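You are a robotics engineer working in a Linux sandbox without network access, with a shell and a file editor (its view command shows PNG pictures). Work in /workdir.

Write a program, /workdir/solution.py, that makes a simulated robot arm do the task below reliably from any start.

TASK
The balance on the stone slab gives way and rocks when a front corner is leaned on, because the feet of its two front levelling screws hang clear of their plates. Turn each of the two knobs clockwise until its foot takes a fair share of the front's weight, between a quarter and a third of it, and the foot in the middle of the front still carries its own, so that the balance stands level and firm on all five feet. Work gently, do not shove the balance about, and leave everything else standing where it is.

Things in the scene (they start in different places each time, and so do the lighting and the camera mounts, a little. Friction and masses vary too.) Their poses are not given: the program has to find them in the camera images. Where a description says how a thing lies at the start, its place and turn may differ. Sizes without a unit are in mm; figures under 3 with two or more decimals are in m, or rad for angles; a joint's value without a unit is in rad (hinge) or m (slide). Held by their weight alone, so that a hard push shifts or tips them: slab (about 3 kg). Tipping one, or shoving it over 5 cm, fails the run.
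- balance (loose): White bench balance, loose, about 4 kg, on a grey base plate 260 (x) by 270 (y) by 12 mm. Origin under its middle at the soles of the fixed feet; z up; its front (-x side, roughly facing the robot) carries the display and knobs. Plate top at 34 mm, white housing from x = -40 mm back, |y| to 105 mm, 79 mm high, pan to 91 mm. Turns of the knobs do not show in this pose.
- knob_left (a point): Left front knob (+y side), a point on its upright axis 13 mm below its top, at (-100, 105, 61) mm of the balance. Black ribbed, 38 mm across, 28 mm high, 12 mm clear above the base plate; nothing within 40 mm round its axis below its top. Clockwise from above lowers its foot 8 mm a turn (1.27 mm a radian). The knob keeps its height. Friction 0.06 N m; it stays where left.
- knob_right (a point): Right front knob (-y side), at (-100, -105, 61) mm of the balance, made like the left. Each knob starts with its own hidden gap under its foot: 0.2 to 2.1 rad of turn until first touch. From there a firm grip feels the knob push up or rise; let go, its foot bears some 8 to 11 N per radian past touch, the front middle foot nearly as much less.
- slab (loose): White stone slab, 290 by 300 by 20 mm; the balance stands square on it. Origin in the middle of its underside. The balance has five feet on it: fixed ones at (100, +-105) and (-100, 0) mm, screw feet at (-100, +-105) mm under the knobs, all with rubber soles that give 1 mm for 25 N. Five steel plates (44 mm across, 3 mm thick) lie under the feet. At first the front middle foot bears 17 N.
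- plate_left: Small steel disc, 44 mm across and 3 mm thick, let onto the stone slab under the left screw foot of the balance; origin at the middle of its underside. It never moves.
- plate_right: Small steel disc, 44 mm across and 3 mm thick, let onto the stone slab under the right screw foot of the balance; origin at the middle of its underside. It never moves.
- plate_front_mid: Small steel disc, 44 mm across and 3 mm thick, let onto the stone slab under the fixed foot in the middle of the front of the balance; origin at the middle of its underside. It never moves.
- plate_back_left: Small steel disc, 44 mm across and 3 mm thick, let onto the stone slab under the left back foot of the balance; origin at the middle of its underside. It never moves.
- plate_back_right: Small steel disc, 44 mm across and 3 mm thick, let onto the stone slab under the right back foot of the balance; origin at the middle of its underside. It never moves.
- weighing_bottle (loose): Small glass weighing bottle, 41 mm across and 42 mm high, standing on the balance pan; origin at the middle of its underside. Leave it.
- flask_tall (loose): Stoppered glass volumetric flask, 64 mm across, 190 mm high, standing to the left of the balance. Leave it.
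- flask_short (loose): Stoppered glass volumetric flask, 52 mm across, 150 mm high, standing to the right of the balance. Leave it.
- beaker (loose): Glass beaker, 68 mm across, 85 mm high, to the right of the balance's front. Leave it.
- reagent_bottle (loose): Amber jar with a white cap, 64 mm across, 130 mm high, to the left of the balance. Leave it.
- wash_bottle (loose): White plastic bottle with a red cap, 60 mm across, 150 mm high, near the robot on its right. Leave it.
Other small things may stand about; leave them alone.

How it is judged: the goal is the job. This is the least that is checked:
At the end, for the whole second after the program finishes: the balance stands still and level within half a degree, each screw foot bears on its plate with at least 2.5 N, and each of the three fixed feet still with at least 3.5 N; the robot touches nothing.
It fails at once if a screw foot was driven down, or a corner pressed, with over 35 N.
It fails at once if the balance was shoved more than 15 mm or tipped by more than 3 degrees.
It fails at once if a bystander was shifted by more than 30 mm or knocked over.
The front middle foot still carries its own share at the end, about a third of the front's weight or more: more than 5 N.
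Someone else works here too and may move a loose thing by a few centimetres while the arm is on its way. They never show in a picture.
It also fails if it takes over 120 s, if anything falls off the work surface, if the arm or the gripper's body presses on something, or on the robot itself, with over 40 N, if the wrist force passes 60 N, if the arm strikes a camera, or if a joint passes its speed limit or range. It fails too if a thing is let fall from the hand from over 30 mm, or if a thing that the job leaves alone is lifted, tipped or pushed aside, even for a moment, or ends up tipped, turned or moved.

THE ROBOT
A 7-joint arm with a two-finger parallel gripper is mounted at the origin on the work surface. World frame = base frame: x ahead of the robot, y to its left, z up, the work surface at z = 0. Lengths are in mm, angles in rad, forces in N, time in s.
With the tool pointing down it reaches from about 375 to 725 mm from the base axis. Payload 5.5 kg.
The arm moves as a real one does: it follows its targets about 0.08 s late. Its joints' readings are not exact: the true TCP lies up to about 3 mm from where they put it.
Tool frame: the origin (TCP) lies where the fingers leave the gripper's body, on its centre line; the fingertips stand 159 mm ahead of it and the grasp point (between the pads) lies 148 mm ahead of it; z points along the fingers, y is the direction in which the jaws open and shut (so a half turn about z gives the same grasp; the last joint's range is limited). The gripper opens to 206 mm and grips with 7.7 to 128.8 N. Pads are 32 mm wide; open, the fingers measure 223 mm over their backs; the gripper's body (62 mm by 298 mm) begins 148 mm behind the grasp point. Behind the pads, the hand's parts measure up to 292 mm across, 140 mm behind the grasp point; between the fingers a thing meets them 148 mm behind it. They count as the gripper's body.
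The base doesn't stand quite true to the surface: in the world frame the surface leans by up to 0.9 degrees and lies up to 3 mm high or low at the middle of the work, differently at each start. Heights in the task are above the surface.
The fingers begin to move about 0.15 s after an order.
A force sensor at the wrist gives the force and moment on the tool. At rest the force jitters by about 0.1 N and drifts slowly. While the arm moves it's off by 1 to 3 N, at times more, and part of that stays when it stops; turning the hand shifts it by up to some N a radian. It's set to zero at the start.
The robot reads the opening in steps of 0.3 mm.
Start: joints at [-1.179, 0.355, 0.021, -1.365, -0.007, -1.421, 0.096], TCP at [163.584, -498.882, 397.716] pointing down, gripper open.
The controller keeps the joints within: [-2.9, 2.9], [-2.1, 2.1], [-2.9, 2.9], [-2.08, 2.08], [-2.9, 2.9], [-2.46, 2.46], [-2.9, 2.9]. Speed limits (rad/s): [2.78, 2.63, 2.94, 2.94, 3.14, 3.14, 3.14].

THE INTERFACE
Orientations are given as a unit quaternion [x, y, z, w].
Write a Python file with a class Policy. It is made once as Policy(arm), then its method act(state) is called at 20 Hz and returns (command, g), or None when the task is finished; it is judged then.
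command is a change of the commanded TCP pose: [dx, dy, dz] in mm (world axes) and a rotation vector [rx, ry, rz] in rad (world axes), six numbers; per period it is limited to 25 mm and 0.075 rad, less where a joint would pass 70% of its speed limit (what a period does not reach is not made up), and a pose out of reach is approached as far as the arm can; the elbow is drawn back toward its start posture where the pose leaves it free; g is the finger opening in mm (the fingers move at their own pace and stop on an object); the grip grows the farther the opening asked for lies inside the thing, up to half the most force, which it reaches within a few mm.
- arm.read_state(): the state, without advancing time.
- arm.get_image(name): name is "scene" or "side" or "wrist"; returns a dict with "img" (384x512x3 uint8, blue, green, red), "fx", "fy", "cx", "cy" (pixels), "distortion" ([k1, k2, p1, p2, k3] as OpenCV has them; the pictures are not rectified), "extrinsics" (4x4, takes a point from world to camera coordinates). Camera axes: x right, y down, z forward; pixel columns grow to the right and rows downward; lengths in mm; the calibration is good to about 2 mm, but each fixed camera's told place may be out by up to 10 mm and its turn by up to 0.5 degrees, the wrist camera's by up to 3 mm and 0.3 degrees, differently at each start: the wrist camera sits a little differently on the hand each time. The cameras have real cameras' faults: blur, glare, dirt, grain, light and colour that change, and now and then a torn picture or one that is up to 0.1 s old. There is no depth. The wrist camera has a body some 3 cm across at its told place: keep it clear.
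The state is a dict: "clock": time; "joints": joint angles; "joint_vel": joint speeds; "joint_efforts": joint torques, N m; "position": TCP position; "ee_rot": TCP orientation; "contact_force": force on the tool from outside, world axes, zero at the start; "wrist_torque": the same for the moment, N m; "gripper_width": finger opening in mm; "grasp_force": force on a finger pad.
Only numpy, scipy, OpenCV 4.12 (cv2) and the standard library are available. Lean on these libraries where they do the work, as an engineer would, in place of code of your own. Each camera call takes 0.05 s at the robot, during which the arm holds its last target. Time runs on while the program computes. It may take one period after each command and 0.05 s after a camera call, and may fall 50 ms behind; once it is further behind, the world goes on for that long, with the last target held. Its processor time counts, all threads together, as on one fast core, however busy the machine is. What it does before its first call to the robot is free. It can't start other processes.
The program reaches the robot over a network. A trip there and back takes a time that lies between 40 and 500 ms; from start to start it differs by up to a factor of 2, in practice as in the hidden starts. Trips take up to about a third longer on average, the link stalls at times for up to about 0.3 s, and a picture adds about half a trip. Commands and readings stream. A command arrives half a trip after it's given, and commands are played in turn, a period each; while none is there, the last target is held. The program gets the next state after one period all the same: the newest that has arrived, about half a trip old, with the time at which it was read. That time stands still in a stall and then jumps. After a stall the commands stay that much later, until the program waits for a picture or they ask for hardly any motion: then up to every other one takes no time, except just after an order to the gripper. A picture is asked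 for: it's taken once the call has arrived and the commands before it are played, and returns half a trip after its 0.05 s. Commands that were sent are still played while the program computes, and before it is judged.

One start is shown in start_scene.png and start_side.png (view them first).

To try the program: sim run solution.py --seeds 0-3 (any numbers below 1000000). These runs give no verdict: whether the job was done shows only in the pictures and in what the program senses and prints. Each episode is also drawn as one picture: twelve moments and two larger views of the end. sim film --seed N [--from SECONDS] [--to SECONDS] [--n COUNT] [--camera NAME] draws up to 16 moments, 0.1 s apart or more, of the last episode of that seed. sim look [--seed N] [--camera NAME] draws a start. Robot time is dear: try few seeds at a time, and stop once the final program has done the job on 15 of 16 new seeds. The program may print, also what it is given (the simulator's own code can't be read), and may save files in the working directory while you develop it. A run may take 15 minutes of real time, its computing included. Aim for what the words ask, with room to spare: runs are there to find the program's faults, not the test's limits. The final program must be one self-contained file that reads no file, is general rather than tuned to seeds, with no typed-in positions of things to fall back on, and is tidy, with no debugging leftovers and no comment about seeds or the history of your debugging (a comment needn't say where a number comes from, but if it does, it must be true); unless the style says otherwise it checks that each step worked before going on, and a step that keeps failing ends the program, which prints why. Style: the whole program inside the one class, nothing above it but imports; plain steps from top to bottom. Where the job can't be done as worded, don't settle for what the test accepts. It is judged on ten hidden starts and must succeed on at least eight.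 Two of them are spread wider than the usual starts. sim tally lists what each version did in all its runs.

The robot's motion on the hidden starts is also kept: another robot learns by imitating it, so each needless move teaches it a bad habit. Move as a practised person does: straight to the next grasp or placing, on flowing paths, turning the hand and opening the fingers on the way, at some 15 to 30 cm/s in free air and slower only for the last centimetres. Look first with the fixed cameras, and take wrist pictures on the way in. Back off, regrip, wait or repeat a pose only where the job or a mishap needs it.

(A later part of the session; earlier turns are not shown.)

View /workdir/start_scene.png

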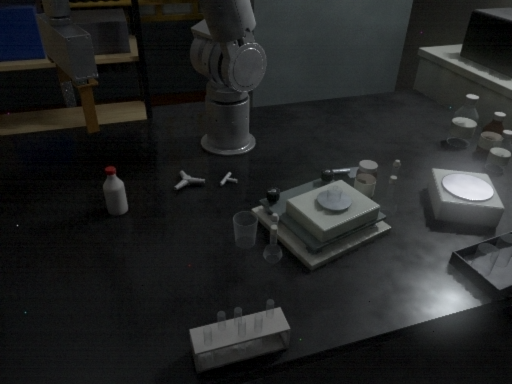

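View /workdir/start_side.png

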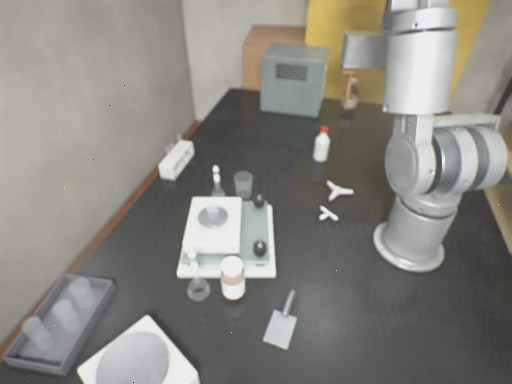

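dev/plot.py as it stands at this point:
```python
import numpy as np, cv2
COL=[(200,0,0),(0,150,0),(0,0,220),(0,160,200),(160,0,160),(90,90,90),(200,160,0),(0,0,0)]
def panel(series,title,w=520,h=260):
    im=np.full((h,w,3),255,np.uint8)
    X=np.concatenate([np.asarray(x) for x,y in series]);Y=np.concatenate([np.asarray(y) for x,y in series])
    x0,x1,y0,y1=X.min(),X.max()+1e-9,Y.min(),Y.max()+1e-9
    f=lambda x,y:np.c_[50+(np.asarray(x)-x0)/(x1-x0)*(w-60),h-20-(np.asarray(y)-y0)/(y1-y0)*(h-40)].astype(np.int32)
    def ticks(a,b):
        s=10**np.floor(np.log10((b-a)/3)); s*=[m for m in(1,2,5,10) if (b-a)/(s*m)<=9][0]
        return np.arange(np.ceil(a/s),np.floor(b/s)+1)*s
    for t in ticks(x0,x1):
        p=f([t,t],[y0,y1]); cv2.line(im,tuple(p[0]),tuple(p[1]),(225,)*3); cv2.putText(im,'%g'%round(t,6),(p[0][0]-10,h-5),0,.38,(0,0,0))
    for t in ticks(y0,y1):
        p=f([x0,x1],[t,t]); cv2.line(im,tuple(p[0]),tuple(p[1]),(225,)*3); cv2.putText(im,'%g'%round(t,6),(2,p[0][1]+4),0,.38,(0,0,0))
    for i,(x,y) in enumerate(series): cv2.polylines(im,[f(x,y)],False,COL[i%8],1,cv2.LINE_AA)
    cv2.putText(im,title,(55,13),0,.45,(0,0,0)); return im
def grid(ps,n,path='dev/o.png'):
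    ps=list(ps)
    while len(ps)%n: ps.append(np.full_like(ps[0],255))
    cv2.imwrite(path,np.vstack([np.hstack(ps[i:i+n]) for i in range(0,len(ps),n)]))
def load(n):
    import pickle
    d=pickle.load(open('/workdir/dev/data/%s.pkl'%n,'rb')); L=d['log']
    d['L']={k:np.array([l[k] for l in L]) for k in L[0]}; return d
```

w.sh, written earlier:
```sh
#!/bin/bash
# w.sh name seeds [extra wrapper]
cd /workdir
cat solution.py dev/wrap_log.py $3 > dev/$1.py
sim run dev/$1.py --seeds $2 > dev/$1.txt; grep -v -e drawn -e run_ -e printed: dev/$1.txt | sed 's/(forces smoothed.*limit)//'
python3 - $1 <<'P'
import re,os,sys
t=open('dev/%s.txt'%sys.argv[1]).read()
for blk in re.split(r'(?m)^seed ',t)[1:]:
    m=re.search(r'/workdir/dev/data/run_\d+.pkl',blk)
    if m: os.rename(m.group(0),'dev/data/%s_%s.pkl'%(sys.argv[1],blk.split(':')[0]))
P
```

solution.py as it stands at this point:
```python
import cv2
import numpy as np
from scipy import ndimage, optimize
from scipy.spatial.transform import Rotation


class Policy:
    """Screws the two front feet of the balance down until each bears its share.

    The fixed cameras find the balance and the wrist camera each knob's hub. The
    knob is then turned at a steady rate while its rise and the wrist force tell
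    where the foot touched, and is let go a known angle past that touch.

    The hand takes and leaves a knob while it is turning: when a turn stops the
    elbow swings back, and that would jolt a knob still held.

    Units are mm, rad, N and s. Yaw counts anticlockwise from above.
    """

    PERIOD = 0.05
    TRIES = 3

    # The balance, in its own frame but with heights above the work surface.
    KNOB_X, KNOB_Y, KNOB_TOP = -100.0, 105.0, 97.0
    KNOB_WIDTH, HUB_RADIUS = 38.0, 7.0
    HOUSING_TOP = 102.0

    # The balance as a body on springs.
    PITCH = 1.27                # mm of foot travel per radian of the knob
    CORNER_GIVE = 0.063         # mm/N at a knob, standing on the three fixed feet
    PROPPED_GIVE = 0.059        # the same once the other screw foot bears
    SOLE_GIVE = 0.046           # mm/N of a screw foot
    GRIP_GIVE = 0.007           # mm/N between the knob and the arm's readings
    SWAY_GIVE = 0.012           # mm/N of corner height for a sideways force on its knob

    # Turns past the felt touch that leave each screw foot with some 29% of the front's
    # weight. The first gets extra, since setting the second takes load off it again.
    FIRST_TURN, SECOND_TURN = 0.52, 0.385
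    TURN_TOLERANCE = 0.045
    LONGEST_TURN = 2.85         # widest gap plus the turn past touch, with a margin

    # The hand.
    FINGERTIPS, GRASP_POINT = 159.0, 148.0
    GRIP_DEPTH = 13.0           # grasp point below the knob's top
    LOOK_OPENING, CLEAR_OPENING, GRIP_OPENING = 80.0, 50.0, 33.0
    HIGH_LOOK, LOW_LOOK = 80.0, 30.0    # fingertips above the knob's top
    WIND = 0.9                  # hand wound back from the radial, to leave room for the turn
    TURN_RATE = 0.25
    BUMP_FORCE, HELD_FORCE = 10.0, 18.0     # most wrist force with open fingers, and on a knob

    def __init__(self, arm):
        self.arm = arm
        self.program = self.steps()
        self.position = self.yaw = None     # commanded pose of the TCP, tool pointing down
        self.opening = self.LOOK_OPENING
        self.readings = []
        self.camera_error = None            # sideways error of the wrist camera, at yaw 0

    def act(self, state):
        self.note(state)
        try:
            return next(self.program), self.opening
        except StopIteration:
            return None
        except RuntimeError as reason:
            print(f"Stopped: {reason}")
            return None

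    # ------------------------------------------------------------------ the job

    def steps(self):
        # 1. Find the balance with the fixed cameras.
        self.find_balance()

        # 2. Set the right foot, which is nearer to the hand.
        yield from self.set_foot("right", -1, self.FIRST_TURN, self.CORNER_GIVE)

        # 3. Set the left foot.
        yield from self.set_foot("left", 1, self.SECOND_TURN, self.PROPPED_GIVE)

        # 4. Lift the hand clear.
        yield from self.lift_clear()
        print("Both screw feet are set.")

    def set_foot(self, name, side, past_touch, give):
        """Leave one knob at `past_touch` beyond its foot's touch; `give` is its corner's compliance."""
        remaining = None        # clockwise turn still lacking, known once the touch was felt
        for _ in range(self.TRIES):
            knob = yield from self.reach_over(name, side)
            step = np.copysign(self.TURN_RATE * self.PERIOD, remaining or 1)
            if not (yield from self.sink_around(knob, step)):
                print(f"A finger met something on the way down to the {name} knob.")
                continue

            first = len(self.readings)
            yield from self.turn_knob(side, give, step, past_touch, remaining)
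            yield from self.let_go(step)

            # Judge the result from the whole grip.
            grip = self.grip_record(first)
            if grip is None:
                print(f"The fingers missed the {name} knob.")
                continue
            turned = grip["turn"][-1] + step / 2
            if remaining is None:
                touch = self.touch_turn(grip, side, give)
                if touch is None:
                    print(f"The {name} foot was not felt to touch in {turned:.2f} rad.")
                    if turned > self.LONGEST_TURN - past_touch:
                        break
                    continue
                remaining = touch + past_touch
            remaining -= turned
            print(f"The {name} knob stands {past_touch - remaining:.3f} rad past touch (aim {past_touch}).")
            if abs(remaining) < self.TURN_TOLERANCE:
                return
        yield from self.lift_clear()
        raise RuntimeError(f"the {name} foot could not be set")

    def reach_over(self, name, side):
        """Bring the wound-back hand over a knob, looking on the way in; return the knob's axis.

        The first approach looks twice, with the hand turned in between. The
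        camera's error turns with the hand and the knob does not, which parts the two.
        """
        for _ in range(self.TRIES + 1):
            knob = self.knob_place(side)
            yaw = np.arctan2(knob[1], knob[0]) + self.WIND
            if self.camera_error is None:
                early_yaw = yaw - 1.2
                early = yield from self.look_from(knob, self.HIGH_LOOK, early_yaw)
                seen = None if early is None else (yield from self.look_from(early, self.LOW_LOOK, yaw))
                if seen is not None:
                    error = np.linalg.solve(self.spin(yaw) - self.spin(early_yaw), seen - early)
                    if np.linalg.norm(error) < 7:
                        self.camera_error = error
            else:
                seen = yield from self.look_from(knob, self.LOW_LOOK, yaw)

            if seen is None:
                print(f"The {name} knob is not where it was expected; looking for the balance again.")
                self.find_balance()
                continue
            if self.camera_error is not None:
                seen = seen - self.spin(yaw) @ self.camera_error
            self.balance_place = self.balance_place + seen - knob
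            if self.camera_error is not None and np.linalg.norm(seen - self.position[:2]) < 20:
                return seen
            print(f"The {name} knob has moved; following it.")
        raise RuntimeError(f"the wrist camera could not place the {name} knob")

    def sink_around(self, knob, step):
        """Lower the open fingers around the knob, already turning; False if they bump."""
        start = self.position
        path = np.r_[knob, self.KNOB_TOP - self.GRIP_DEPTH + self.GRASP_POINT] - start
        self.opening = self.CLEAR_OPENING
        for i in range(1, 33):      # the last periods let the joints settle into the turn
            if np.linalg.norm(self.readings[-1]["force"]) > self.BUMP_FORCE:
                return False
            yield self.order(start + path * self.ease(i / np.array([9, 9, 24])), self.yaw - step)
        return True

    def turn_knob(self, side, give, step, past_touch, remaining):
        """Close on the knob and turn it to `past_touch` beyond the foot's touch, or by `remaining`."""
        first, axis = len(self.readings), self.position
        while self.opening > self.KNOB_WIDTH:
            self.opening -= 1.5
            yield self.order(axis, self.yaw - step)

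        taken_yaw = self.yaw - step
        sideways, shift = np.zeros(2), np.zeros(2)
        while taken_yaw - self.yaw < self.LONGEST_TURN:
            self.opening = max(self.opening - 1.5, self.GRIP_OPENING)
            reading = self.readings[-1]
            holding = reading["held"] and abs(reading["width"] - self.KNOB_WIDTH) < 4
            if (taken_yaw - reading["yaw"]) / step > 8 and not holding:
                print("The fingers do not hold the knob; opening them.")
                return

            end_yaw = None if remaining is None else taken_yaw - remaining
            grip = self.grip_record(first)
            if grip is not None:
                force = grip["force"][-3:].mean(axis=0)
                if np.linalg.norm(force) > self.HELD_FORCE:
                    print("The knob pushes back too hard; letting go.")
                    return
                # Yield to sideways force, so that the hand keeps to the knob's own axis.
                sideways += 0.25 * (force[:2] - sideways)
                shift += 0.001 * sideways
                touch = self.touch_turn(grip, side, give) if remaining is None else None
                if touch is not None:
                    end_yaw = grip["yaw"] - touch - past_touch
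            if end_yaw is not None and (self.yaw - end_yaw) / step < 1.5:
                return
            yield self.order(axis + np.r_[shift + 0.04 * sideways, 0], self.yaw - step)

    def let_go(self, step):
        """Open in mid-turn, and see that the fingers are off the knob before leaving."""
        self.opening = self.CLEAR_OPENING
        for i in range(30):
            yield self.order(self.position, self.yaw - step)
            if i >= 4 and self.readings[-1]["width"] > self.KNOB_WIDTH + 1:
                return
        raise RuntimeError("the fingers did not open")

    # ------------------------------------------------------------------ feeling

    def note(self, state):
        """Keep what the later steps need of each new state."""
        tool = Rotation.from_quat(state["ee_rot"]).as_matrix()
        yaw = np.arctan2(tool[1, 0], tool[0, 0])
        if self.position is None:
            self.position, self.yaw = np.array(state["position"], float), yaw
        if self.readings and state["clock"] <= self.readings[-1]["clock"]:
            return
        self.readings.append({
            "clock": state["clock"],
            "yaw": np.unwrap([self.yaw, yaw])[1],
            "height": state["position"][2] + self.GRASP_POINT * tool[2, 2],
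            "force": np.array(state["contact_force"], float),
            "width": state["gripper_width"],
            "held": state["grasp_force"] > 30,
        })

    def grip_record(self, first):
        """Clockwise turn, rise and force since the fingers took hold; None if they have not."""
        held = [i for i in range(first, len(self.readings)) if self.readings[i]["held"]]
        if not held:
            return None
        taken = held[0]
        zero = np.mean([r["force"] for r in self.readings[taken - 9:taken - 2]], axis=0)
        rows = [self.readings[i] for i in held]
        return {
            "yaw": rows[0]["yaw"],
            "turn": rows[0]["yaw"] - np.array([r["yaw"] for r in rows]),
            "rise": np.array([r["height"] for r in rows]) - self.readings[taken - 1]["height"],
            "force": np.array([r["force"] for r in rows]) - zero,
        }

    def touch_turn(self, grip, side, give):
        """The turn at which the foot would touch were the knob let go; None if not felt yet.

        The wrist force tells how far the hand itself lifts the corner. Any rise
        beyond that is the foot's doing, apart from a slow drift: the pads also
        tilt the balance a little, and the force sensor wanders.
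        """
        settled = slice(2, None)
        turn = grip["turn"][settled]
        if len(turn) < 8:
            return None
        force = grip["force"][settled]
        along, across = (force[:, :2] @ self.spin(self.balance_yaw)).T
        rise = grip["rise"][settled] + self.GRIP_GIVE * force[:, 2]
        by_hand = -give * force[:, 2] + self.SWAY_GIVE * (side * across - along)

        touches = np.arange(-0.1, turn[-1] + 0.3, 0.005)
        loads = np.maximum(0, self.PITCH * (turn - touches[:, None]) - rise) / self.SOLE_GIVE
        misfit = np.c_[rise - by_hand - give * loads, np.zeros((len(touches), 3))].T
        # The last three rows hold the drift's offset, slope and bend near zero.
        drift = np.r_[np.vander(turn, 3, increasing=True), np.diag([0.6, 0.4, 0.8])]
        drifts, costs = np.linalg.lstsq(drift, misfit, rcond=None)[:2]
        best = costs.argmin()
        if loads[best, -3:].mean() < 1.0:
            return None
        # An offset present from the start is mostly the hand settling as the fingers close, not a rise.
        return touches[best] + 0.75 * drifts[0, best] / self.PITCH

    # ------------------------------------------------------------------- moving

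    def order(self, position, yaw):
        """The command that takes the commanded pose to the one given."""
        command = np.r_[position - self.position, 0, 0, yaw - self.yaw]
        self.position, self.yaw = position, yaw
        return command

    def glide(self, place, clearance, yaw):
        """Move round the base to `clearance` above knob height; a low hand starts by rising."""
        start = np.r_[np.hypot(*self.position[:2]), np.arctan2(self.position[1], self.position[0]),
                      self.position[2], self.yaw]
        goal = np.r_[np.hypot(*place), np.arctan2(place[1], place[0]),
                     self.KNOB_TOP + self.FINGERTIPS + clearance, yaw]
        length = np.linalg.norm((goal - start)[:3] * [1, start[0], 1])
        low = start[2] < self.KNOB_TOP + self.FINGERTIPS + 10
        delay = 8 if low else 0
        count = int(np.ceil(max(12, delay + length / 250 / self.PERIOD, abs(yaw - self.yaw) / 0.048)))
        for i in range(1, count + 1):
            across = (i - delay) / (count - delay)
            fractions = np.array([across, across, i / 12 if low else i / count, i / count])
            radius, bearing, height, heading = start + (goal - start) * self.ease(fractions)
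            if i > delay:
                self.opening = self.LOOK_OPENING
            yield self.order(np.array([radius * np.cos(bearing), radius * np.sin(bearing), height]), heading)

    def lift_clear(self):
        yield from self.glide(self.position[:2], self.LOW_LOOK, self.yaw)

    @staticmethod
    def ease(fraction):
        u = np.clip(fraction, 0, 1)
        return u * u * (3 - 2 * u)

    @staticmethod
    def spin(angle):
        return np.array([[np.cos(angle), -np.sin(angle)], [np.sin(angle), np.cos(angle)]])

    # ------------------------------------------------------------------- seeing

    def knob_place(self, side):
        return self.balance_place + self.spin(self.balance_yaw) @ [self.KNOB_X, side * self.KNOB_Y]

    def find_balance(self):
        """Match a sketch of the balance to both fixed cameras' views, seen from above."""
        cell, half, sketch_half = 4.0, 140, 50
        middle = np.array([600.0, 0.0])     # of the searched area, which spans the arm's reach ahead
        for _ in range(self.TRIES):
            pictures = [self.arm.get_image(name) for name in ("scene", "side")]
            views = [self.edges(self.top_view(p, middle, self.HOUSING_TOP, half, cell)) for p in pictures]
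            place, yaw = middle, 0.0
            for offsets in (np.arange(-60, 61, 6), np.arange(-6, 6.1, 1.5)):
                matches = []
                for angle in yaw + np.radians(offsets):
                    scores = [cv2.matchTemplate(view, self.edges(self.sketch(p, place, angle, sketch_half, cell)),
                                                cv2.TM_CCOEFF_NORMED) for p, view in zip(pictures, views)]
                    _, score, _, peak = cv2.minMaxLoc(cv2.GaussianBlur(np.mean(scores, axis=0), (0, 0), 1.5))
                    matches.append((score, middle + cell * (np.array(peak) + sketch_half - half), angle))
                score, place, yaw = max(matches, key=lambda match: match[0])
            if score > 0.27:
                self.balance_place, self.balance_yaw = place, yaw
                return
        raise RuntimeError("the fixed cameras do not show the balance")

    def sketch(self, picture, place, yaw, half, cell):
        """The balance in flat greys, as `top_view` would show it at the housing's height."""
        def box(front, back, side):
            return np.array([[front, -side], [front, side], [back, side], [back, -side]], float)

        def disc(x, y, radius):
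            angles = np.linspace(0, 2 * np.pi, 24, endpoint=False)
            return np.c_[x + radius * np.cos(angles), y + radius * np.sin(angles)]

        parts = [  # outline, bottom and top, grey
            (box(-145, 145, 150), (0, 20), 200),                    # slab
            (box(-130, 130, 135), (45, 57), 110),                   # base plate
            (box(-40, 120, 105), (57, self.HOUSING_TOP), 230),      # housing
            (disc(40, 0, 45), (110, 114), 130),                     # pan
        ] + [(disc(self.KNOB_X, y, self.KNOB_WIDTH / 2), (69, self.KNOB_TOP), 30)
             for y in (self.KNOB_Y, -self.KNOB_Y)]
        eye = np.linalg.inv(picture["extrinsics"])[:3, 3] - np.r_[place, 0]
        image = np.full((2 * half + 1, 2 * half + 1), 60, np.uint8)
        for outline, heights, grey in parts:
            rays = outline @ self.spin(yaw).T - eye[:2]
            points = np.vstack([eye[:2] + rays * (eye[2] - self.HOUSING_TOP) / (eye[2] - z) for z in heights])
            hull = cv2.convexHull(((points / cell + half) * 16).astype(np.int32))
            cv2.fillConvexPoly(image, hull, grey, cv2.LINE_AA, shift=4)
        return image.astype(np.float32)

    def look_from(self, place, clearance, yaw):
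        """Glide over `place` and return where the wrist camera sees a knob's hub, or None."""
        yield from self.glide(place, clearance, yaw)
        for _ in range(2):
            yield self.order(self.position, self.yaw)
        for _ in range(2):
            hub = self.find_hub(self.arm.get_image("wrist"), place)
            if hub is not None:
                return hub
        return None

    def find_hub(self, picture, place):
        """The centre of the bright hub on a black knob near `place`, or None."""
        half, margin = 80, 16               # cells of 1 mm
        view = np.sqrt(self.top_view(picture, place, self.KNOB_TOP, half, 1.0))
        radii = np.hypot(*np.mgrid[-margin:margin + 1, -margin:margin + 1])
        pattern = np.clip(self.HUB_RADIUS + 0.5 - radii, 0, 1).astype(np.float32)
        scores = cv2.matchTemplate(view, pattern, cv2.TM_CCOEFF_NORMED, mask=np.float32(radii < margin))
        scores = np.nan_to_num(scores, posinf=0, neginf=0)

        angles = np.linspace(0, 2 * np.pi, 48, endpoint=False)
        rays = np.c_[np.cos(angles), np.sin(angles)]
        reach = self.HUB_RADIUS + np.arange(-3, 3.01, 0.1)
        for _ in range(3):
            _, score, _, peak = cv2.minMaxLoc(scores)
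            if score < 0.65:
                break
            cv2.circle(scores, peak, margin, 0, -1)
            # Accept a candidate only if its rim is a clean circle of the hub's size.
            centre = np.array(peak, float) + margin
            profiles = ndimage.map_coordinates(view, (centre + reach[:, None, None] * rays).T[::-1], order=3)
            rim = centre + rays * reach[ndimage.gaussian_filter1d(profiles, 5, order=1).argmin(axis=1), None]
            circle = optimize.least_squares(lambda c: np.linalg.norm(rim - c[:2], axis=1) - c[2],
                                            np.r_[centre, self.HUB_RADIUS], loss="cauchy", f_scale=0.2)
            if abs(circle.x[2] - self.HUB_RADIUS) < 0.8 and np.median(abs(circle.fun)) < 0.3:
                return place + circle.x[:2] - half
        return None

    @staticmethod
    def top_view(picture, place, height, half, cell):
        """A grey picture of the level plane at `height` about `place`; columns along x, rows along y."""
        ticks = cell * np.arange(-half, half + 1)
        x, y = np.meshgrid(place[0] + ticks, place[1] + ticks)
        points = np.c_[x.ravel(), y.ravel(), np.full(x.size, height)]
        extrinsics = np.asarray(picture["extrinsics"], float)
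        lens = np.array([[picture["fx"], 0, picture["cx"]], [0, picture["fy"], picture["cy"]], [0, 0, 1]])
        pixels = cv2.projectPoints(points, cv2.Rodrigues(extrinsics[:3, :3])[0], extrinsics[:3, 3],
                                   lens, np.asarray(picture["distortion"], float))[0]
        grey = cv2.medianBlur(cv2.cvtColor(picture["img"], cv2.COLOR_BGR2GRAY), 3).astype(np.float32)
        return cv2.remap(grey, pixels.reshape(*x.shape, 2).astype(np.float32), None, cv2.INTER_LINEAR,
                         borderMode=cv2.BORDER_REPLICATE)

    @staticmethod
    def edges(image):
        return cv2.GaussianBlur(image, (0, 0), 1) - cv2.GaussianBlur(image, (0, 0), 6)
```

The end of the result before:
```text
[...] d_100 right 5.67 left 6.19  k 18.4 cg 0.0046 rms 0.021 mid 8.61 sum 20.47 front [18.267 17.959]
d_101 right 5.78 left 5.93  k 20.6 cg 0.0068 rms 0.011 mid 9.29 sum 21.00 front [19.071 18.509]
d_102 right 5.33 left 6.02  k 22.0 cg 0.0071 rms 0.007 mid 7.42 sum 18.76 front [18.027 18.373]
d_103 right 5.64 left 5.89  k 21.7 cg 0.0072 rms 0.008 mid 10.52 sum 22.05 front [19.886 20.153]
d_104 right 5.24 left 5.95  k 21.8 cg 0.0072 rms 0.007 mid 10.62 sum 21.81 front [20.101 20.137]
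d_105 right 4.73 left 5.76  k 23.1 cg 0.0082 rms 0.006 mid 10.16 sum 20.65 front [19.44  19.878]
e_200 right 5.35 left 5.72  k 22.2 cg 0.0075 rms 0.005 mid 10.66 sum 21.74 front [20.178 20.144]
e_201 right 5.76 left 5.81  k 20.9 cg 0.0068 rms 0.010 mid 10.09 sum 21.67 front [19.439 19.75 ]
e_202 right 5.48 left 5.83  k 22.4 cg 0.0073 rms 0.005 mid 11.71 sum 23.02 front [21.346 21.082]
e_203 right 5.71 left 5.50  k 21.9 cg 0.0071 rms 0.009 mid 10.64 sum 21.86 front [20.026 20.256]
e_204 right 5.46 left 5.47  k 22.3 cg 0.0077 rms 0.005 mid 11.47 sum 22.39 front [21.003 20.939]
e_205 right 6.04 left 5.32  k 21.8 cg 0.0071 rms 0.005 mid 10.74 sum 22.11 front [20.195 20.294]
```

```bash
cd /workdir; sed -i 's/FIRST_TURN, SECOND_TURN = 0.52, 0.385/FIRST_TURN, SECOND_TURN = 0.54, 0.40/' solution.py
cat > dev/wrap_fault3.py <<'E'
class Fault(Audit):
    # pre-turn the right knob so that only about 0.2 rad of gap is left
    nt=0
    def turn_knob(s,side,give,step,past,rem):
        s.nt+=1
        for i,c in enumerate(super().turn_knob(side,give,step,past,rem)):
            yield c
            if s.nt==1 and i==36: return
Policy=Fault
E
dev/w.sh g 1 "dev/wrap_audit.py dev/wrap_fault3.py"; dev/w.sh h 300-303 dev/wrap_audit.py; python3 dev/aud.py g_1 h_30{0..3}
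```

```text
seed 1: ran (82.48 s, 0.18 s of it while the program computed)
  peaks : {'wrist_N': 25.05, 'joint_speed': 0.6}
      knob [ 525. -125.] shift [-2.  0.] e [0.2 1.8] turned 0.338 q7 0.05 Fmax [5.6 3.1 3.6]
    The right foot was not felt to touch in 0.34 rad.
      knob [ 525. -125.] shift [-2.  0.] e [0.2 1.8] turned 0.775 q7 0.44 Fmax [5.6 3.4 3.4]
    The right knob stands 0.548 rad past touch (aim 0.54).
      knob [473.  78.] shift [-6. -1.] e [0.2 1.8] turned 1.350 q7 0.99 Fmax [6.1 5.8 5.3]
    The left knob stands 0.398 rad past touch (aim 0.4).
    Both screw feet are set.
1 run
seed 300: ran (89.85 s, 0.32 s of it while the program computed)
  peaks : {'wrist_N': 24.97, 'joint_speed': 0.44}
      knob [ 421. -110.] shift [-3.  9.] e [ 1.  -2.5] turned 2.088 q7 1.71 Fmax [ 5.6  5.7 10.2]
    The right knob stands 0.551 rad past touch (aim 0.54).
      knob [564.  44.] shift [-0.  7.] e [ 1.  -2.5] turned 0.813 q7 0.49 Fmax [5.6 2.4 2.2]
    The left knob stands 0.414 rad past touch (aim 0.4).
    Both screw feet are set.
seed 301: ran (79.6 s, 0.33 s of it while the program computed)
  peaks : {'wrist_N': 24.89, 'joint_speed': 0.57}
      knob [ 486. -126.] shift [-6. -6.] e [1.4 0.6] turned 1.861 q7 1.48 Fmax [5.6 6.3 8.3]
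    The right knob stands 0.538 rad past touch (aim 0.54).
      knob [441.  79.] shift [-8. -7.] e [1.4 0.6] turned 1.711 q7 1.33 Fmax [5.5 5.5 6.7]
    The left knob stands 0.414 rad past touch (aim 0.4).
    Both screw feet are set.
seed 302: stopped at 25.13 s: the program stopped with an error, or used up its computing time (25.13 s, 0.26 s of it while the program computed)
  peaks : {'wrist_N': 8.65, 'joint_speed': 0.57}
    Traceback (most recent call last):
      File "/workdir/dev/h.py", line 424, in act
        r=super().act(st)
      File "/workdir/dev/h.py", line 62, in act
        return next(self.program), self.opening
               ~~~~^^^^^^^^^^^^^^
      File "/workdir/dev/h.py", line 449, in steps
        knob=seen-s.spin(s.yaw)@s.camera_error
             ~~~~^~~~~~~~~~~~~~~~~~~~~~~~~~~~~
    TypeError: unsupported operand type(s) for -: 'NoneType' and 'float'
      knob [493.  -6.] shift [-9. -1.] e [-1.1 -0.6] turned 1.238 q7 0.88 Fmax [5.8 3.9 8.1]
    The right knob stands 0.550 rad past touch (aim 0.54).
      knob [388. 176.] shift [-9. -1.] e [-1.1 -0.6] turned 0.890 q7 0.53 Fmax [7.2 4.3 3. ]
    The left knob stands 0.421 rad past touch (aim 0.4).
    Both screw feet are set.
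seed 303: stopped at 28.87 s: the program stopped with an error, or used up its computing time (28.87 s, 0.15 s of it while the program computed)
  peaks : {'wrist_N': 8.97, 'joint_speed': 0.61}
    Traceback (most recent call last):
      File "/workdir/dev/h.py", line 424, in act
        r=super().act(st)
      File "/workdir/dev/h.py", line 62, in act
        return next(self.program), self.opening
               ~~~~^^^^^^^^^^^^^^
      File "/workdir/dev/h.py", line 449, in steps
        knob=seen-s.spin(s.yaw)@s.camera_error
             ~~~~^~~~~~~~~~~~~~~~~~~~~~~~~~~~~
    TypeError: unsupported operand type(s) for -: 'NoneType' and 'float'
      knob [531. -45.] shift [-4.  1.] e [ 3.8 -1.9] turned 1.736 q7 1.38 Fmax [6.2 6.4 8.9]
    The right knob stands 0.546 rad past touch (aim 0.54).
      knob [471. 157.] shift [-4.  0.] e [ 3.8 -1.9] turned 1.251 q7 0.89 Fmax [6.2 4.3 3.7]
    The left knob stands 0.419 rad past touch (aim 0.4).
    Both screw feet are set.
4 run
g_1 right 6.13 left 5.85  k 22.6 cg 0.0074 rms 0.004 z0 [0.026 0.034] front [20.329 20.11 ]
h_300 right 5.60 left 5.69  k 23.2 cg 0.0074 rms 0.003 z0 [0.023 0.009] front [20.721 20.838]
h_301 right 5.48 left 5.40  k 23.3 cg 0.0075 rms 0.004 z0 [0.062 0.03 ] front [21.044 20.535]
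Traceback (most recent call last):
  File "/workdir/dev/aud.py", line 18, in <module>
    d=load(n); L=d['L']; _,iu=np.unique(L['clock'],return_index=True); L={a:b[iu] for a,b in L.items()}
  File "/workdir/dev/plot.py", line 23, in load
    d=pickle.load(open('/workdir/dev/data/%s.pkl'%n,'rb')); L=d['log']
                  ~~~~^^^^^^^^^^^^^^^^^^^^^^^^^^^^^^^^^^^
FileNotFoundError: [Errno 2] No such file or directory: '/workdir/dev/data/h_302.pkl'
```

```bash
cd /workdir; python3 - <<'E'
s=open('dev/wrap_audit.py').read()
s=s.replace("            knob=seen-s.spin(s.yaw)@s.camera_error","            if seen is None: print('audit look failed',side); return\n            knob=seen-s.spin(s.yaw)@s.camera_error")
open('dev/wrap_audit.py','w').write(s)
E
dev/w.sh h 302-303 dev/wrap_audit.py | grep -e seed -e audit
cat > dev/hubs.py <<'E'
import sys,glob,pickle; sys.path[:0]=['.','dev']
from plot import *
src=open('solution.py').read().replace("if score < 0.65","if score < 0.3").replace("            if abs(circle.x[2] - self","            self.dbg.append((round(score,2),(circle.x[:2]-half).round(0).tolist(),round(circle.x[2],2),round(np.median(abs(circle.fun)),2)))\n            if False and abs(circle.x[2] - self")
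exec(src); P=Policy(None); ims=[]
for n in sys.argv[1:]:
    d=load(n); pose=d['extra']['pose']; kn=[pose[:2]+P.spin(pose[2])@[-100,105*s] for s in(-1,1)]
    for c in [p for p in d['pics'] if p['name']=='wrist'][:5]:
        eye=np.linalg.inv(c['extrinsics'])[:2,3]; k=min(kn,key=lambda k:np.linalg.norm(k-eye))
        P.dbg=[]; P.find_hub(c,k); print(n,str(P.dbg).replace('np.float64',''))
        ims.append(cv2.resize(c['img'][120:270,160:330],None,fx=2.3,fy=2.3,interpolation=cv2.INTER_CUBIC))
grid(ims[:25],5)
E
python3 dev/hubs.py h_302 h_303
```

View /workdir/dev/o.png

```text
seed 302: ran (26.17 s, 0.12 s of it while the program computed)
    audit look failed -1
seed 303: ran (30.17 s, 0.15 s of it while the program computed)
    audit look failed -1
h_302 [(0.82, [-2.0, -0.0], (6.91), (0.2)), (0.61, [2.0, -46.0], (7.57), (0.68)), (0.47, [-11.0, -26.0], (7.39), (0.6))]
h_302 [(0.76, [-0.0, -1.0], (7.0), (0.1)), (0.63, [2.0, -29.0], (7.14), (1.12)), (0.53, [-10.0, 54.0], (6.89), (0.46))]
h_302 [(0.8, [0.0, -1.0], (7.06), (0.12)), (0.54, [-29.0, 26.0], (7.41), (0.42)), (0.53, [-52.0, 14.0], (7.49), (0.35))]
h_302 [(0.66, [4.0, -40.0], (5.83), (0.43)), (0.55, [-1.0, -1.0], (7.01), (0.09)), (0.44, [-27.0, -38.0], (7.87), (0.82))]
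h_302 [(0.65, [4.0, -38.0], (5.73), (0.34)), (0.59, [-1.0, -1.0], (6.94), (0.15)), (0.54, [-46.0, -3.0], (7.27), (0.62))]
h_303 [(0.82, [3.0, -3.0], (6.79), (0.18)), (0.6, [-7.0, -46.0], (8.14), (0.72)), (0.54, [-39.0, -41.0], (8.1), (0.66))]
h_303 [(0.8, [4.0, 2.0], (6.78), (0.1)), (0.62, [-4.0, -23.0], (8.12), (0.48)), (0.62, [-47.0, 21.0], (6.81), (0.78))]
h_303 [(0.86, [3.0, 3.0], (6.91), (0.11)), (0.5, [-25.0, 36.0], (8.15), (0.42)), (0.46, [-9.0, -18.0], (7.75), (0.79))]
h_303 [(0.59, [4.0, -1.0], (6.87), (0.09)), (0.58, [-2.0, -36.0], (8.34), (0.64)), (0.46, [-23.0, 31.0], (7.34), (1.14))]
h_303 [(0.56, [-2.0, -35.0], (7.49), (0.89)), (0.54, [4.0, -1.0], (6.85), (0.08)), (0.48, [-24.0, 36.0], (6.82), (0.89))]
```

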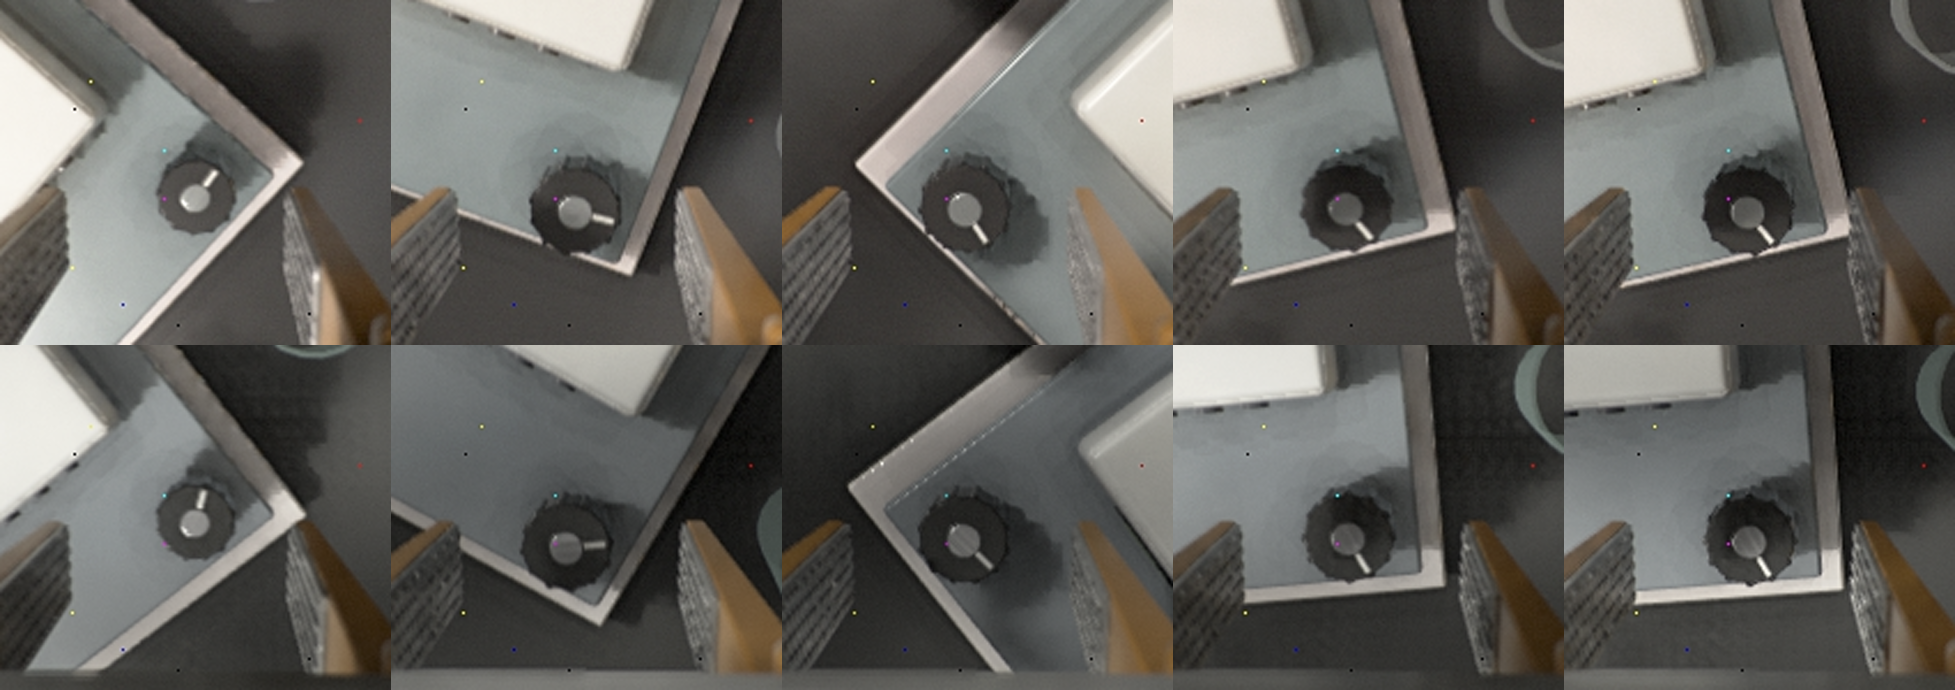

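```bash
cd /workdir; python3 - <<'E'
s=open('solution.py').read()
def rep(a,b):
    global s
    assert s.count(a)==1,a
    s=s.replace(a,b)
rep('''        scores = cv2.matchTemplate(view, pattern, cv2.TM_CCOEFF_NORMED, mask=np.float32(radii < margin))
''','''        # The knob's thin white index line can outshine a shaded hub, so it is wiped out first.
        plain = cv2.morphologyEx(view, cv2.MORPH_OPEN, np.uint8(radii <= 3.2))
        scores = cv2.matchTemplate(plain, pattern, cv2.TM_CCOEFF_NORMED, mask=np.float32(radii < margin))
''')
rep("np.uint8(radii <= 3.2)","cv2.getStructuringElement(cv2.MORPH_ELLIPSE, (7, 7))")
open('solution.py','w').write(s)
E
cat > dev/hubs2.py <<'E'
import sys,glob,pickle; sys.path[:0]=['.','dev']
from plot import *
np.set_printoptions(precision=2,suppress=True,linewidth=200)
src=open('solution.py').read()
import re
src=re.sub(r"if score < 0\.\d+:","if score < 0.3:",src).replace("            if abs(circle.x[2] - self","            self.dbg.append((score,*(place+circle.x[:2]-half),circle.x[2],np.median(abs(circle.fun))))\n            if False and abs(circle.x[2] - self")
exec(src); P=Policy(None); rng=np.random.default_rng(0); T={m:[] for m in ('raw','noise','blur','dark')}; F=[]
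for f in sorted(glob.glob('dev/data/[a-h]*_*.pkl')):
    d=pickle.load(open(f,'rb')); pose=d['extra']['pose']; kn=[pose[:2]+P.spin(pose[2])@[-100,105*s] for s in(-1,1)]
    for c in [p for p in d['pics'] if p['name']=='wrist']:
        eye=np.linalg.inv(c['extrinsics'])[:2,3]; k=min(kn,key=lambda k:np.linalg.norm(k-eye)); im=c['img']
        for m in T:
            x={'raw':im,'noise':im+rng.normal(0,10,im.shape),'blur':cv2.GaussianBlur(im,(0,0),1.6),'dark':im*.3+rng.normal(0,2,im.shape)}[m]
            P.dbg=[]; P.find_hub(dict(c,img=np.clip(x,0,255).astype(np.uint8)),k); A=np.array(P.dbg)
            near=np.linalg.norm(A[:,1:3]-k,axis=1)<(35 if 'f1' in f else 14)
            T[m].append(np.r_[A[near][0,[0,3,4]],near.argmax()] if near.any() else [0,0,9,9])
        for t in range(3):
            P.dbg=[]; P.find_hub(c,k+rng.uniform(-70,70,2))
            if 'f1' not in f: F+=[(a[0],a[3],a[4],*(np.array(a[1:3])-k)) for a in P.dbg if min(np.linalg.norm(np.array(a[1:3])-x) for x in kn)>14]
for m,t in T.items():
    t=np.array(t); print(m,len(t),'score',np.sort(t[:,0])[:6],'r',np.sort(t[:,1])[[0,1,-2,-1]],'res',np.sort(t[:,2])[-6:],'rank>0',(t[:,3]>0).sum())
F=np.array(F); b=F[(abs(F[:,1]-7)<.8)&(F[:,2]<.35)&(F[:,0]>.55)]; print(len(F)); print(b[np.argsort(-b[:,0])][:20])
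E
python3 dev/hubs2.py
```

```text
raw 166 score [0.   0.   0.   0.66 0.74 0.74] r [0.   0.   7.36 7.4 ] res [0.21 0.22 0.22 9.   9.   9.  ] rank>0 3
noise 166 score [0.   0.   0.   0.69 0.72 0.74] r [0.   0.   7.4  7.46] res [0.24 0.29 0.33 9.   9.   9.  ] rank>0 3
blur 166 score [0.   0.   0.   0.54 0.6  0.61] r [0.   0.   7.39 7.45] res [0.25 0.3  0.31 9.   9.   9.  ] rank>0 7
dark 166 score [0.   0.   0.   0.66 0.73 0.73] r [0.   0.   7.37 7.4 ] res [0.23 0.23 0.26 9.   9.   9.  ] rank>0 3
954
[[   0.66    6.93    0.24   72.78   37.02]
 [   0.64    7.03    0.32  -99.6    -2.23]
 [   0.62    6.67    0.27   -7.13  -49.35]
 [   0.62    6.94    0.22  -44.33   41.7 ]
 [   0.61    6.78    0.28   -7.3   -49.5 ]
 [   0.61    6.93    0.24  -44.27   41.67]
 [   0.61    6.94    0.3   -44.23   41.68]
 [   0.6     6.87    0.26  -52.56   25.87]
 [   0.6     6.86    0.23  -52.53   25.88]
 [   0.6     7.01    0.19  -32.23  -95.31]
 [   0.59    7.36    0.23  -54.15   28.23]
 [   0.59    7.42    0.27  -54.22   28.19]
 [   0.59    7.37    0.31   43.45  -72.05]
 [   0.59    7.76    0.33  -86.49   42.63]
 [   0.59    6.93    0.26  -47.4    35.12]
 [   0.58    6.9     0.29  -41.89   39.57]
 [   0.58    6.96    0.24  -41.9    39.47]
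 [   0.58    6.87    0.19  -47.11   34.93]
 [   0.57    6.75    0.35 -132.28   47.17]
 [   0.57    6.91    0.27  -47.09   31.87]]
```

```bash
cd /workdir; python3 - <<'E'
s=open('solution.py').read()
def rep(a,b):
    global s
    assert s.count(a)==1,a
    s=s.replace(a,b)
rep("if score < 0.65","if score < 0.63")
rep('''        for _ in range(self.TRIES + 1):
            knob = self.knob_place(side)
            yaw = np.arctan2(knob[1], knob[0]) + self.WIND
''','''        wind = self.WIND
        for _ in range(self.TRIES + 1):
            knob = self.knob_place(side)
            yaw = np.arctan2(knob[1], knob[0]) + wind
''')
rep('''                self.find_balance()
                continue
''','''                self.find_balance()
                wind += 0.3         # moves the hand's shadow and any glare off the hub
                continue
''')
open('solution.py','w').write(s)
E
sed -i "s/            T\[m\].append/            if m=='raw' and not near.any(): print(f,A[0],k)\n            T[m].append/" dev/hubs2.py; python3 dev/hubs2.py | head -4
dev/w.sh h 302-303 dev/wrap_audit.py;  python3 dev/aud.py h_30{0..3}
```

```text
dev/data/f1_0.pkl [   0.95  469.2  -177.76    7.51    0.14] [ 505.95 -178.26]
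dev/data/f1_0.pkl [   0.93  470.2  -178.71    7.23    0.15] [ 505.95 -178.26]
dev/data/f1_0.pkl [   0.94  470.18 -178.74    7.24    0.09] [ 505.95 -178.26]
raw 166 score [0.   0.   0.   0.66 0.74 0.74] r [0.   0.   7.36 7.4 ] res [0.21 0.22 0.22 9.   9.   9.  ] rank>0 3
seed 302: ran (69.42 s, 0.12 s of it while the program computed)
  peaks : {'wrist_N': 25.42, 'joint_speed': 0.55}
      knob [493.  -6.] shift [-9. -1.] e [-1.2 -0.8] turned 1.225 q7 0.87 Fmax [6.  4.3 7.4]
    The right knob stands 0.546 rad past touch (aim 0.54).
      knob [388. 176.] shift [-9. -1.] e [-1.2 -0.8] turned 0.875 q7 0.52 Fmax [6.2 2.5 3.8]
    The left knob stands 0.401 rad past touch (aim 0.4).
    Both screw feet are set.
seed 303: ran (79.33 s, 0.15 s of it while the program computed)
  peaks : {'wrist_N': 25.82, 'joint_speed': 0.61}
      knob [531. -45.] shift [-4.  1.] e [ 3.8 -1.9] turned 1.736 q7 1.38 Fmax [6.3 6.4 8.9]
    The right knob stands 0.546 rad past touch (aim 0.54).
      knob [471. 157.] shift [-4.  0.] e [ 3.8 -1.9] turned 1.251 q7 0.89 Fmax [6.2 4.1 3.7]
    The left knob stands 0.413 rad past touch (aim 0.4).
    Both screw feet are set.
2 run
h_300 right 5.60 left 5.69  k 23.2 cg 0.0074 rms 0.003 z0 [0.023 0.009] front [20.721 20.838]
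h_301 right 5.48 left 5.40  k 23.3 cg 0.0075 rms 0.004 z0 [0.062 0.03 ] front [21.044 20.535]
h_302 right 5.68 left 5.22  k 22.5 cg 0.0076 rms 0.004 z0 [0.023 0.012] front [19.715 19.891]
h_303 right 5.78 left 5.66  k 22.8 cg 0.0074 rms 0.003 z0 [0.064 0.026] front [20.92  20.104]
```

```bash
cd /workdir; sim run solution.py --seeds 1000-1015 | sed 's/(forces smoothed.*limit)//' | grep -v printed:
```

```text
seed 1000: ran (29.27 s, 0.23 s of it while the program computed)
  peaks : {'wrist_N': 10.55, 'joint_speed': 0.44}
    The right knob stands 0.549 rad past touch (aim 0.54).
    The left knob stands 0.408 rad past touch (aim 0.4).
    Both screw feet are set.
seed 1001: ran (31.59 s, 0.2 s of it while the program computed)
  peaks : {'wrist_N': 10.19, 'joint_speed': 0.44}
    The right knob stands 0.542 rad past touch (aim 0.54).
    The left knob stands 0.421 rad past touch (aim 0.4).
    Both screw feet are set.
seed 1002: ran (29.56 s, 0.27 s of it while the program computed)
  peaks : {'wrist_N': 8.54, 'joint_speed': 0.45}
    The right knob stands 0.547 rad past touch (aim 0.54).
    The left knob stands 0.407 rad past touch (aim 0.4).
    Both screw feet are set.
seed 1003: ran (26.91 s, 0.23 s of it while the program computed)
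  peaks : {'wrist_N': 8.41, 'joint_speed': 0.45}
    The right knob stands 0.549 rad past touch (aim 0.54).
    The left knob stands 0.411 rad past touch (aim 0.4).
    Both screw feet are set.
seed 1004: ran (25.16 s, 0.29 s of it while the program computed)
  peaks : {'wrist_N': 9.61, 'joint_speed': 0.46}
    The right knob stands 0.548 rad past touch (aim 0.54).
    The left knob stands 0.403 rad past touch (aim 0.4).
    Both screw feet are set.
seed 1005: ran (28.58 s, 0.06 s of it while the program computed)
  peaks : {'wrist_N': 10.15, 'joint_speed': 0.44}
    The right knob stands 0.549 rad past touch (aim 0.54).
    The left knob stands 0.409 rad past touch (aim 0.4).
    Both screw feet are set.
seed 1006: ran (26.87 s, 0.19 s of it while the program computed)
  peaks : {'wrist_N': 9.17, 'joint_speed': 0.45}
    The right knob stands 0.544 rad past touch (aim 0.54).
    The left knob stands 0.405 rad past touch (aim 0.4).
    Both screw feet are set.
seed 1007: ran (27.55 s, 0.06 s of it while the program computed)
  peaks : {'wrist_N': 7.58, 'joint_speed': 0.45}
    The right knob stands 0.550 rad past touch (aim 0.54).
    The left knob stands 0.408 rad past touch (aim 0.4).
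    Both screw feet are set.
seed 1008: ran (25.83 s, 0.12 s of it while the program computed)
  peaks : {'wrist_N': 7.61, 'joint_speed': 0.43}
    The right knob stands 0.548 rad past touch (aim 0.54).
    The left knob stands 0.407 rad past touch (aim 0.4).
    Both screw feet are set.
seed 1009: ran (31.64 s, 0.13 s of it while the program computed)
  peaks : {'wrist_N': 9.14, 'joint_speed': 0.45}
    The right knob stands 0.542 rad past touch (aim 0.54).
    The left knob stands 0.416 rad past touch (aim 0.4).
    Both screw feet are set.
seed 1010: ran (28.4 s, 0.23 s of it while the program computed)
  peaks : {'wrist_N': 9.39, 'joint_speed': 0.43}
    The right knob stands 0.562 rad past touch (aim 0.54).
    The left knob stands 0.412 rad past touch (aim 0.4).
    Both screw feet are set.
seed 1011: ran (31.91 s, 0.21 s of it while the program computed)
  peaks : {'wrist_N': 10.96, 'joint_speed': 0.45}
    The right knob stands 0.553 rad past touch (aim 0.54).
    The left knob stands 0.405 rad past touch (aim 0.4).
    Both screw feet are set.
seed 1012: ran (29.15 s, 0.31 s of it while the program computed)
  peaks : {'wrist_N': 7.91, 'joint_speed': 0.44}
    The right knob stands 0.542 rad past touch (aim 0.54).
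    The left knob stands 0.404 rad past touch (aim 0.4).
    Both screw feet are set.
seed 1013: ran (28.01 s, 0.26 s of it while the program computed)
  peaks : {'wrist_N': 7.54, 'joint_speed': 0.43}
    The right knob stands 0.551 rad past touch (aim 0.54).
    The left knob stands 0.410 rad past touch (aim 0.4).
    Both screw feet are set.
seed 1014: ran (31.54 s, 0.33 s of it while the program computed)
  peaks : {'wrist_N': 10.73, 'joint_speed': 0.45}
    The right knob stands 0.555 rad past touch (aim 0.54).
    The left knob stands 0.400 rad past touch (aim 0.4).
    Both screw feet are set.
seed 1015: ran (26.89 s, 0.16 s of it while the program computed)
  peaks : {'wrist_N': 10.45, 'joint_speed': 0.45}
    The right knob stands 0.547 rad past touch (aim 0.54).
    The left knob stands 0.411 rad past touch (aim 0.4).
    Both screw feet are set.
seed 1000 drawn, picture: /workdir/pics/film_87_1000.png
seed 1001 drawn, picture: /workdir/pics/film_87_1001.png
seed 1002 drawn, picture: /workdir/pics/film_87_1002.png
seed 1003 drawn, picture: /workdir/pics/film_87_1003.png
seed 1004 drawn, picture: /workdir/pics/film_87_1004.png
seed 1005 drawn, picture: /workdir/pics/film_87_1005.png
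seed 1006 drawn, picture: /workdir/pics/film_87_1006.png
seed 1007 drawn, picture: /workdir/pics/film_87_1007.png
seed 1008 drawn, picture: /workdir/pics/film_87_1008.png
seed 1009 drawn, picture: /workdir/pics/film_87_1009.png
seed 1010 drawn, picture: /workdir/pics/film_87_1010.png
seed 1011 drawn, picture: /workdir/pics/film_87_1011.png
seed 1012 drawn, picture: /workdir/pics/film_87_1012.png
seed 1013 drawn, picture: /workdir/pics/film_87_1013.png
seed 1014 drawn, picture: /workdir/pics/film_87_1014.png
seed 1015 drawn, picture: /workdir/pics/film_87_1015.png
16 run
```

View /workdir/pics/film_87_1011.png

```bash
cd /workdir; sim tally | tail -30; python3 - <<'E'
import sys; sys.path[:0]=['dev']
from plot import *
print(cv2.imread('pics/film_87_1011.png').shape)
E
awk 'length>120' solution.py; grep -n -i -e seed -e 'open(' solution.py; rm -rf __pycache__
```

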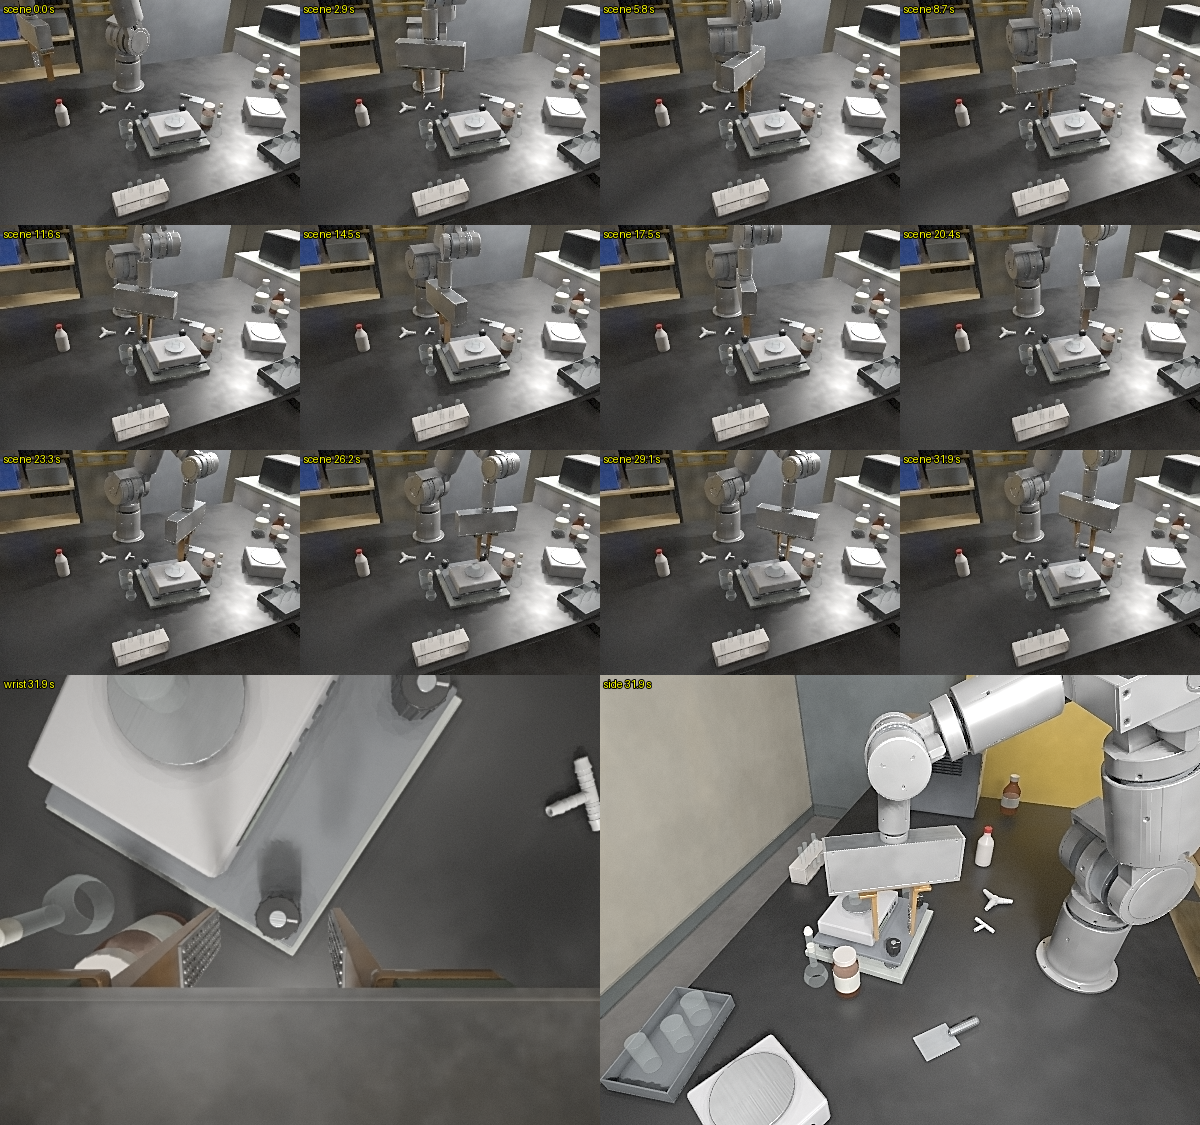

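```text
versions 1-6: 34 runs
version 7, dev/a.py: 4 runs, on seeds 0-3; peak wrist force 8 N, highest fall 0 mm, largest shift of a thing to be left alone 0 mm
version 8, dev/b.py: 4 runs, on seeds 4-7; peak wrist force 21 N, highest fall 0 mm, largest shift of a thing to be left alone 0 mm
version 9, dev/c.py: 4 runs, on seeds 8-11; peak wrist force 23 N, highest fall 0 mm, largest shift of a thing to be left alone 1 mm
version 10, dev/f1.py: 2 runs, on seeds 0-1; peak wrist force 13 N, highest fall 0 mm, largest shift of a thing to be left alone 0 mm
version 11, dev/f2.py: 2 runs, on seeds 0-1; peak wrist force 8 N, highest fall 0 mm, largest shift of a thing to be left alone 0 mm
version 12, dev/d.py: 6 runs, on seeds 100-105; peak wrist force 25 N, highest fall 0 mm, largest shift of a thing to be left alone 2 mm
version 13, dev/e.py: 6 runs, on seeds 200-205; peak wrist force 26 N, highest fall 0 mm, largest shift of a thing to be left alone 1 mm
version 14, dev/g.py: 1 runs, on seeds 1; peak wrist force 25 N, highest fall 0 mm, largest shift of a thing to be left alone 0 mm
version 15, dev/h.py: 4 runs, on seeds 300-303; peak wrist force 25 N, highest fall 0 mm, largest shift of a thing to be left alone 2 mm
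version 16, dev/h.py: 2 runs, on seeds 302-303; peak wrist force 9 N, highest fall 0 mm, largest shift of a thing to be left alone 0 mm
version 17, dev/h.py: 2 runs, on seeds 302-303; peak wrist force 26 N, highest fall 0 mm, largest shift of a thing to be left alone 1 mm
version 18, solution.py as it stands: 16 runs, on seeds 1000-1015; peak wrist force 11 N, highest fall 0 mm, largest shift of a thing to be left alone 0 mm
(1125, 1200, 3)
```

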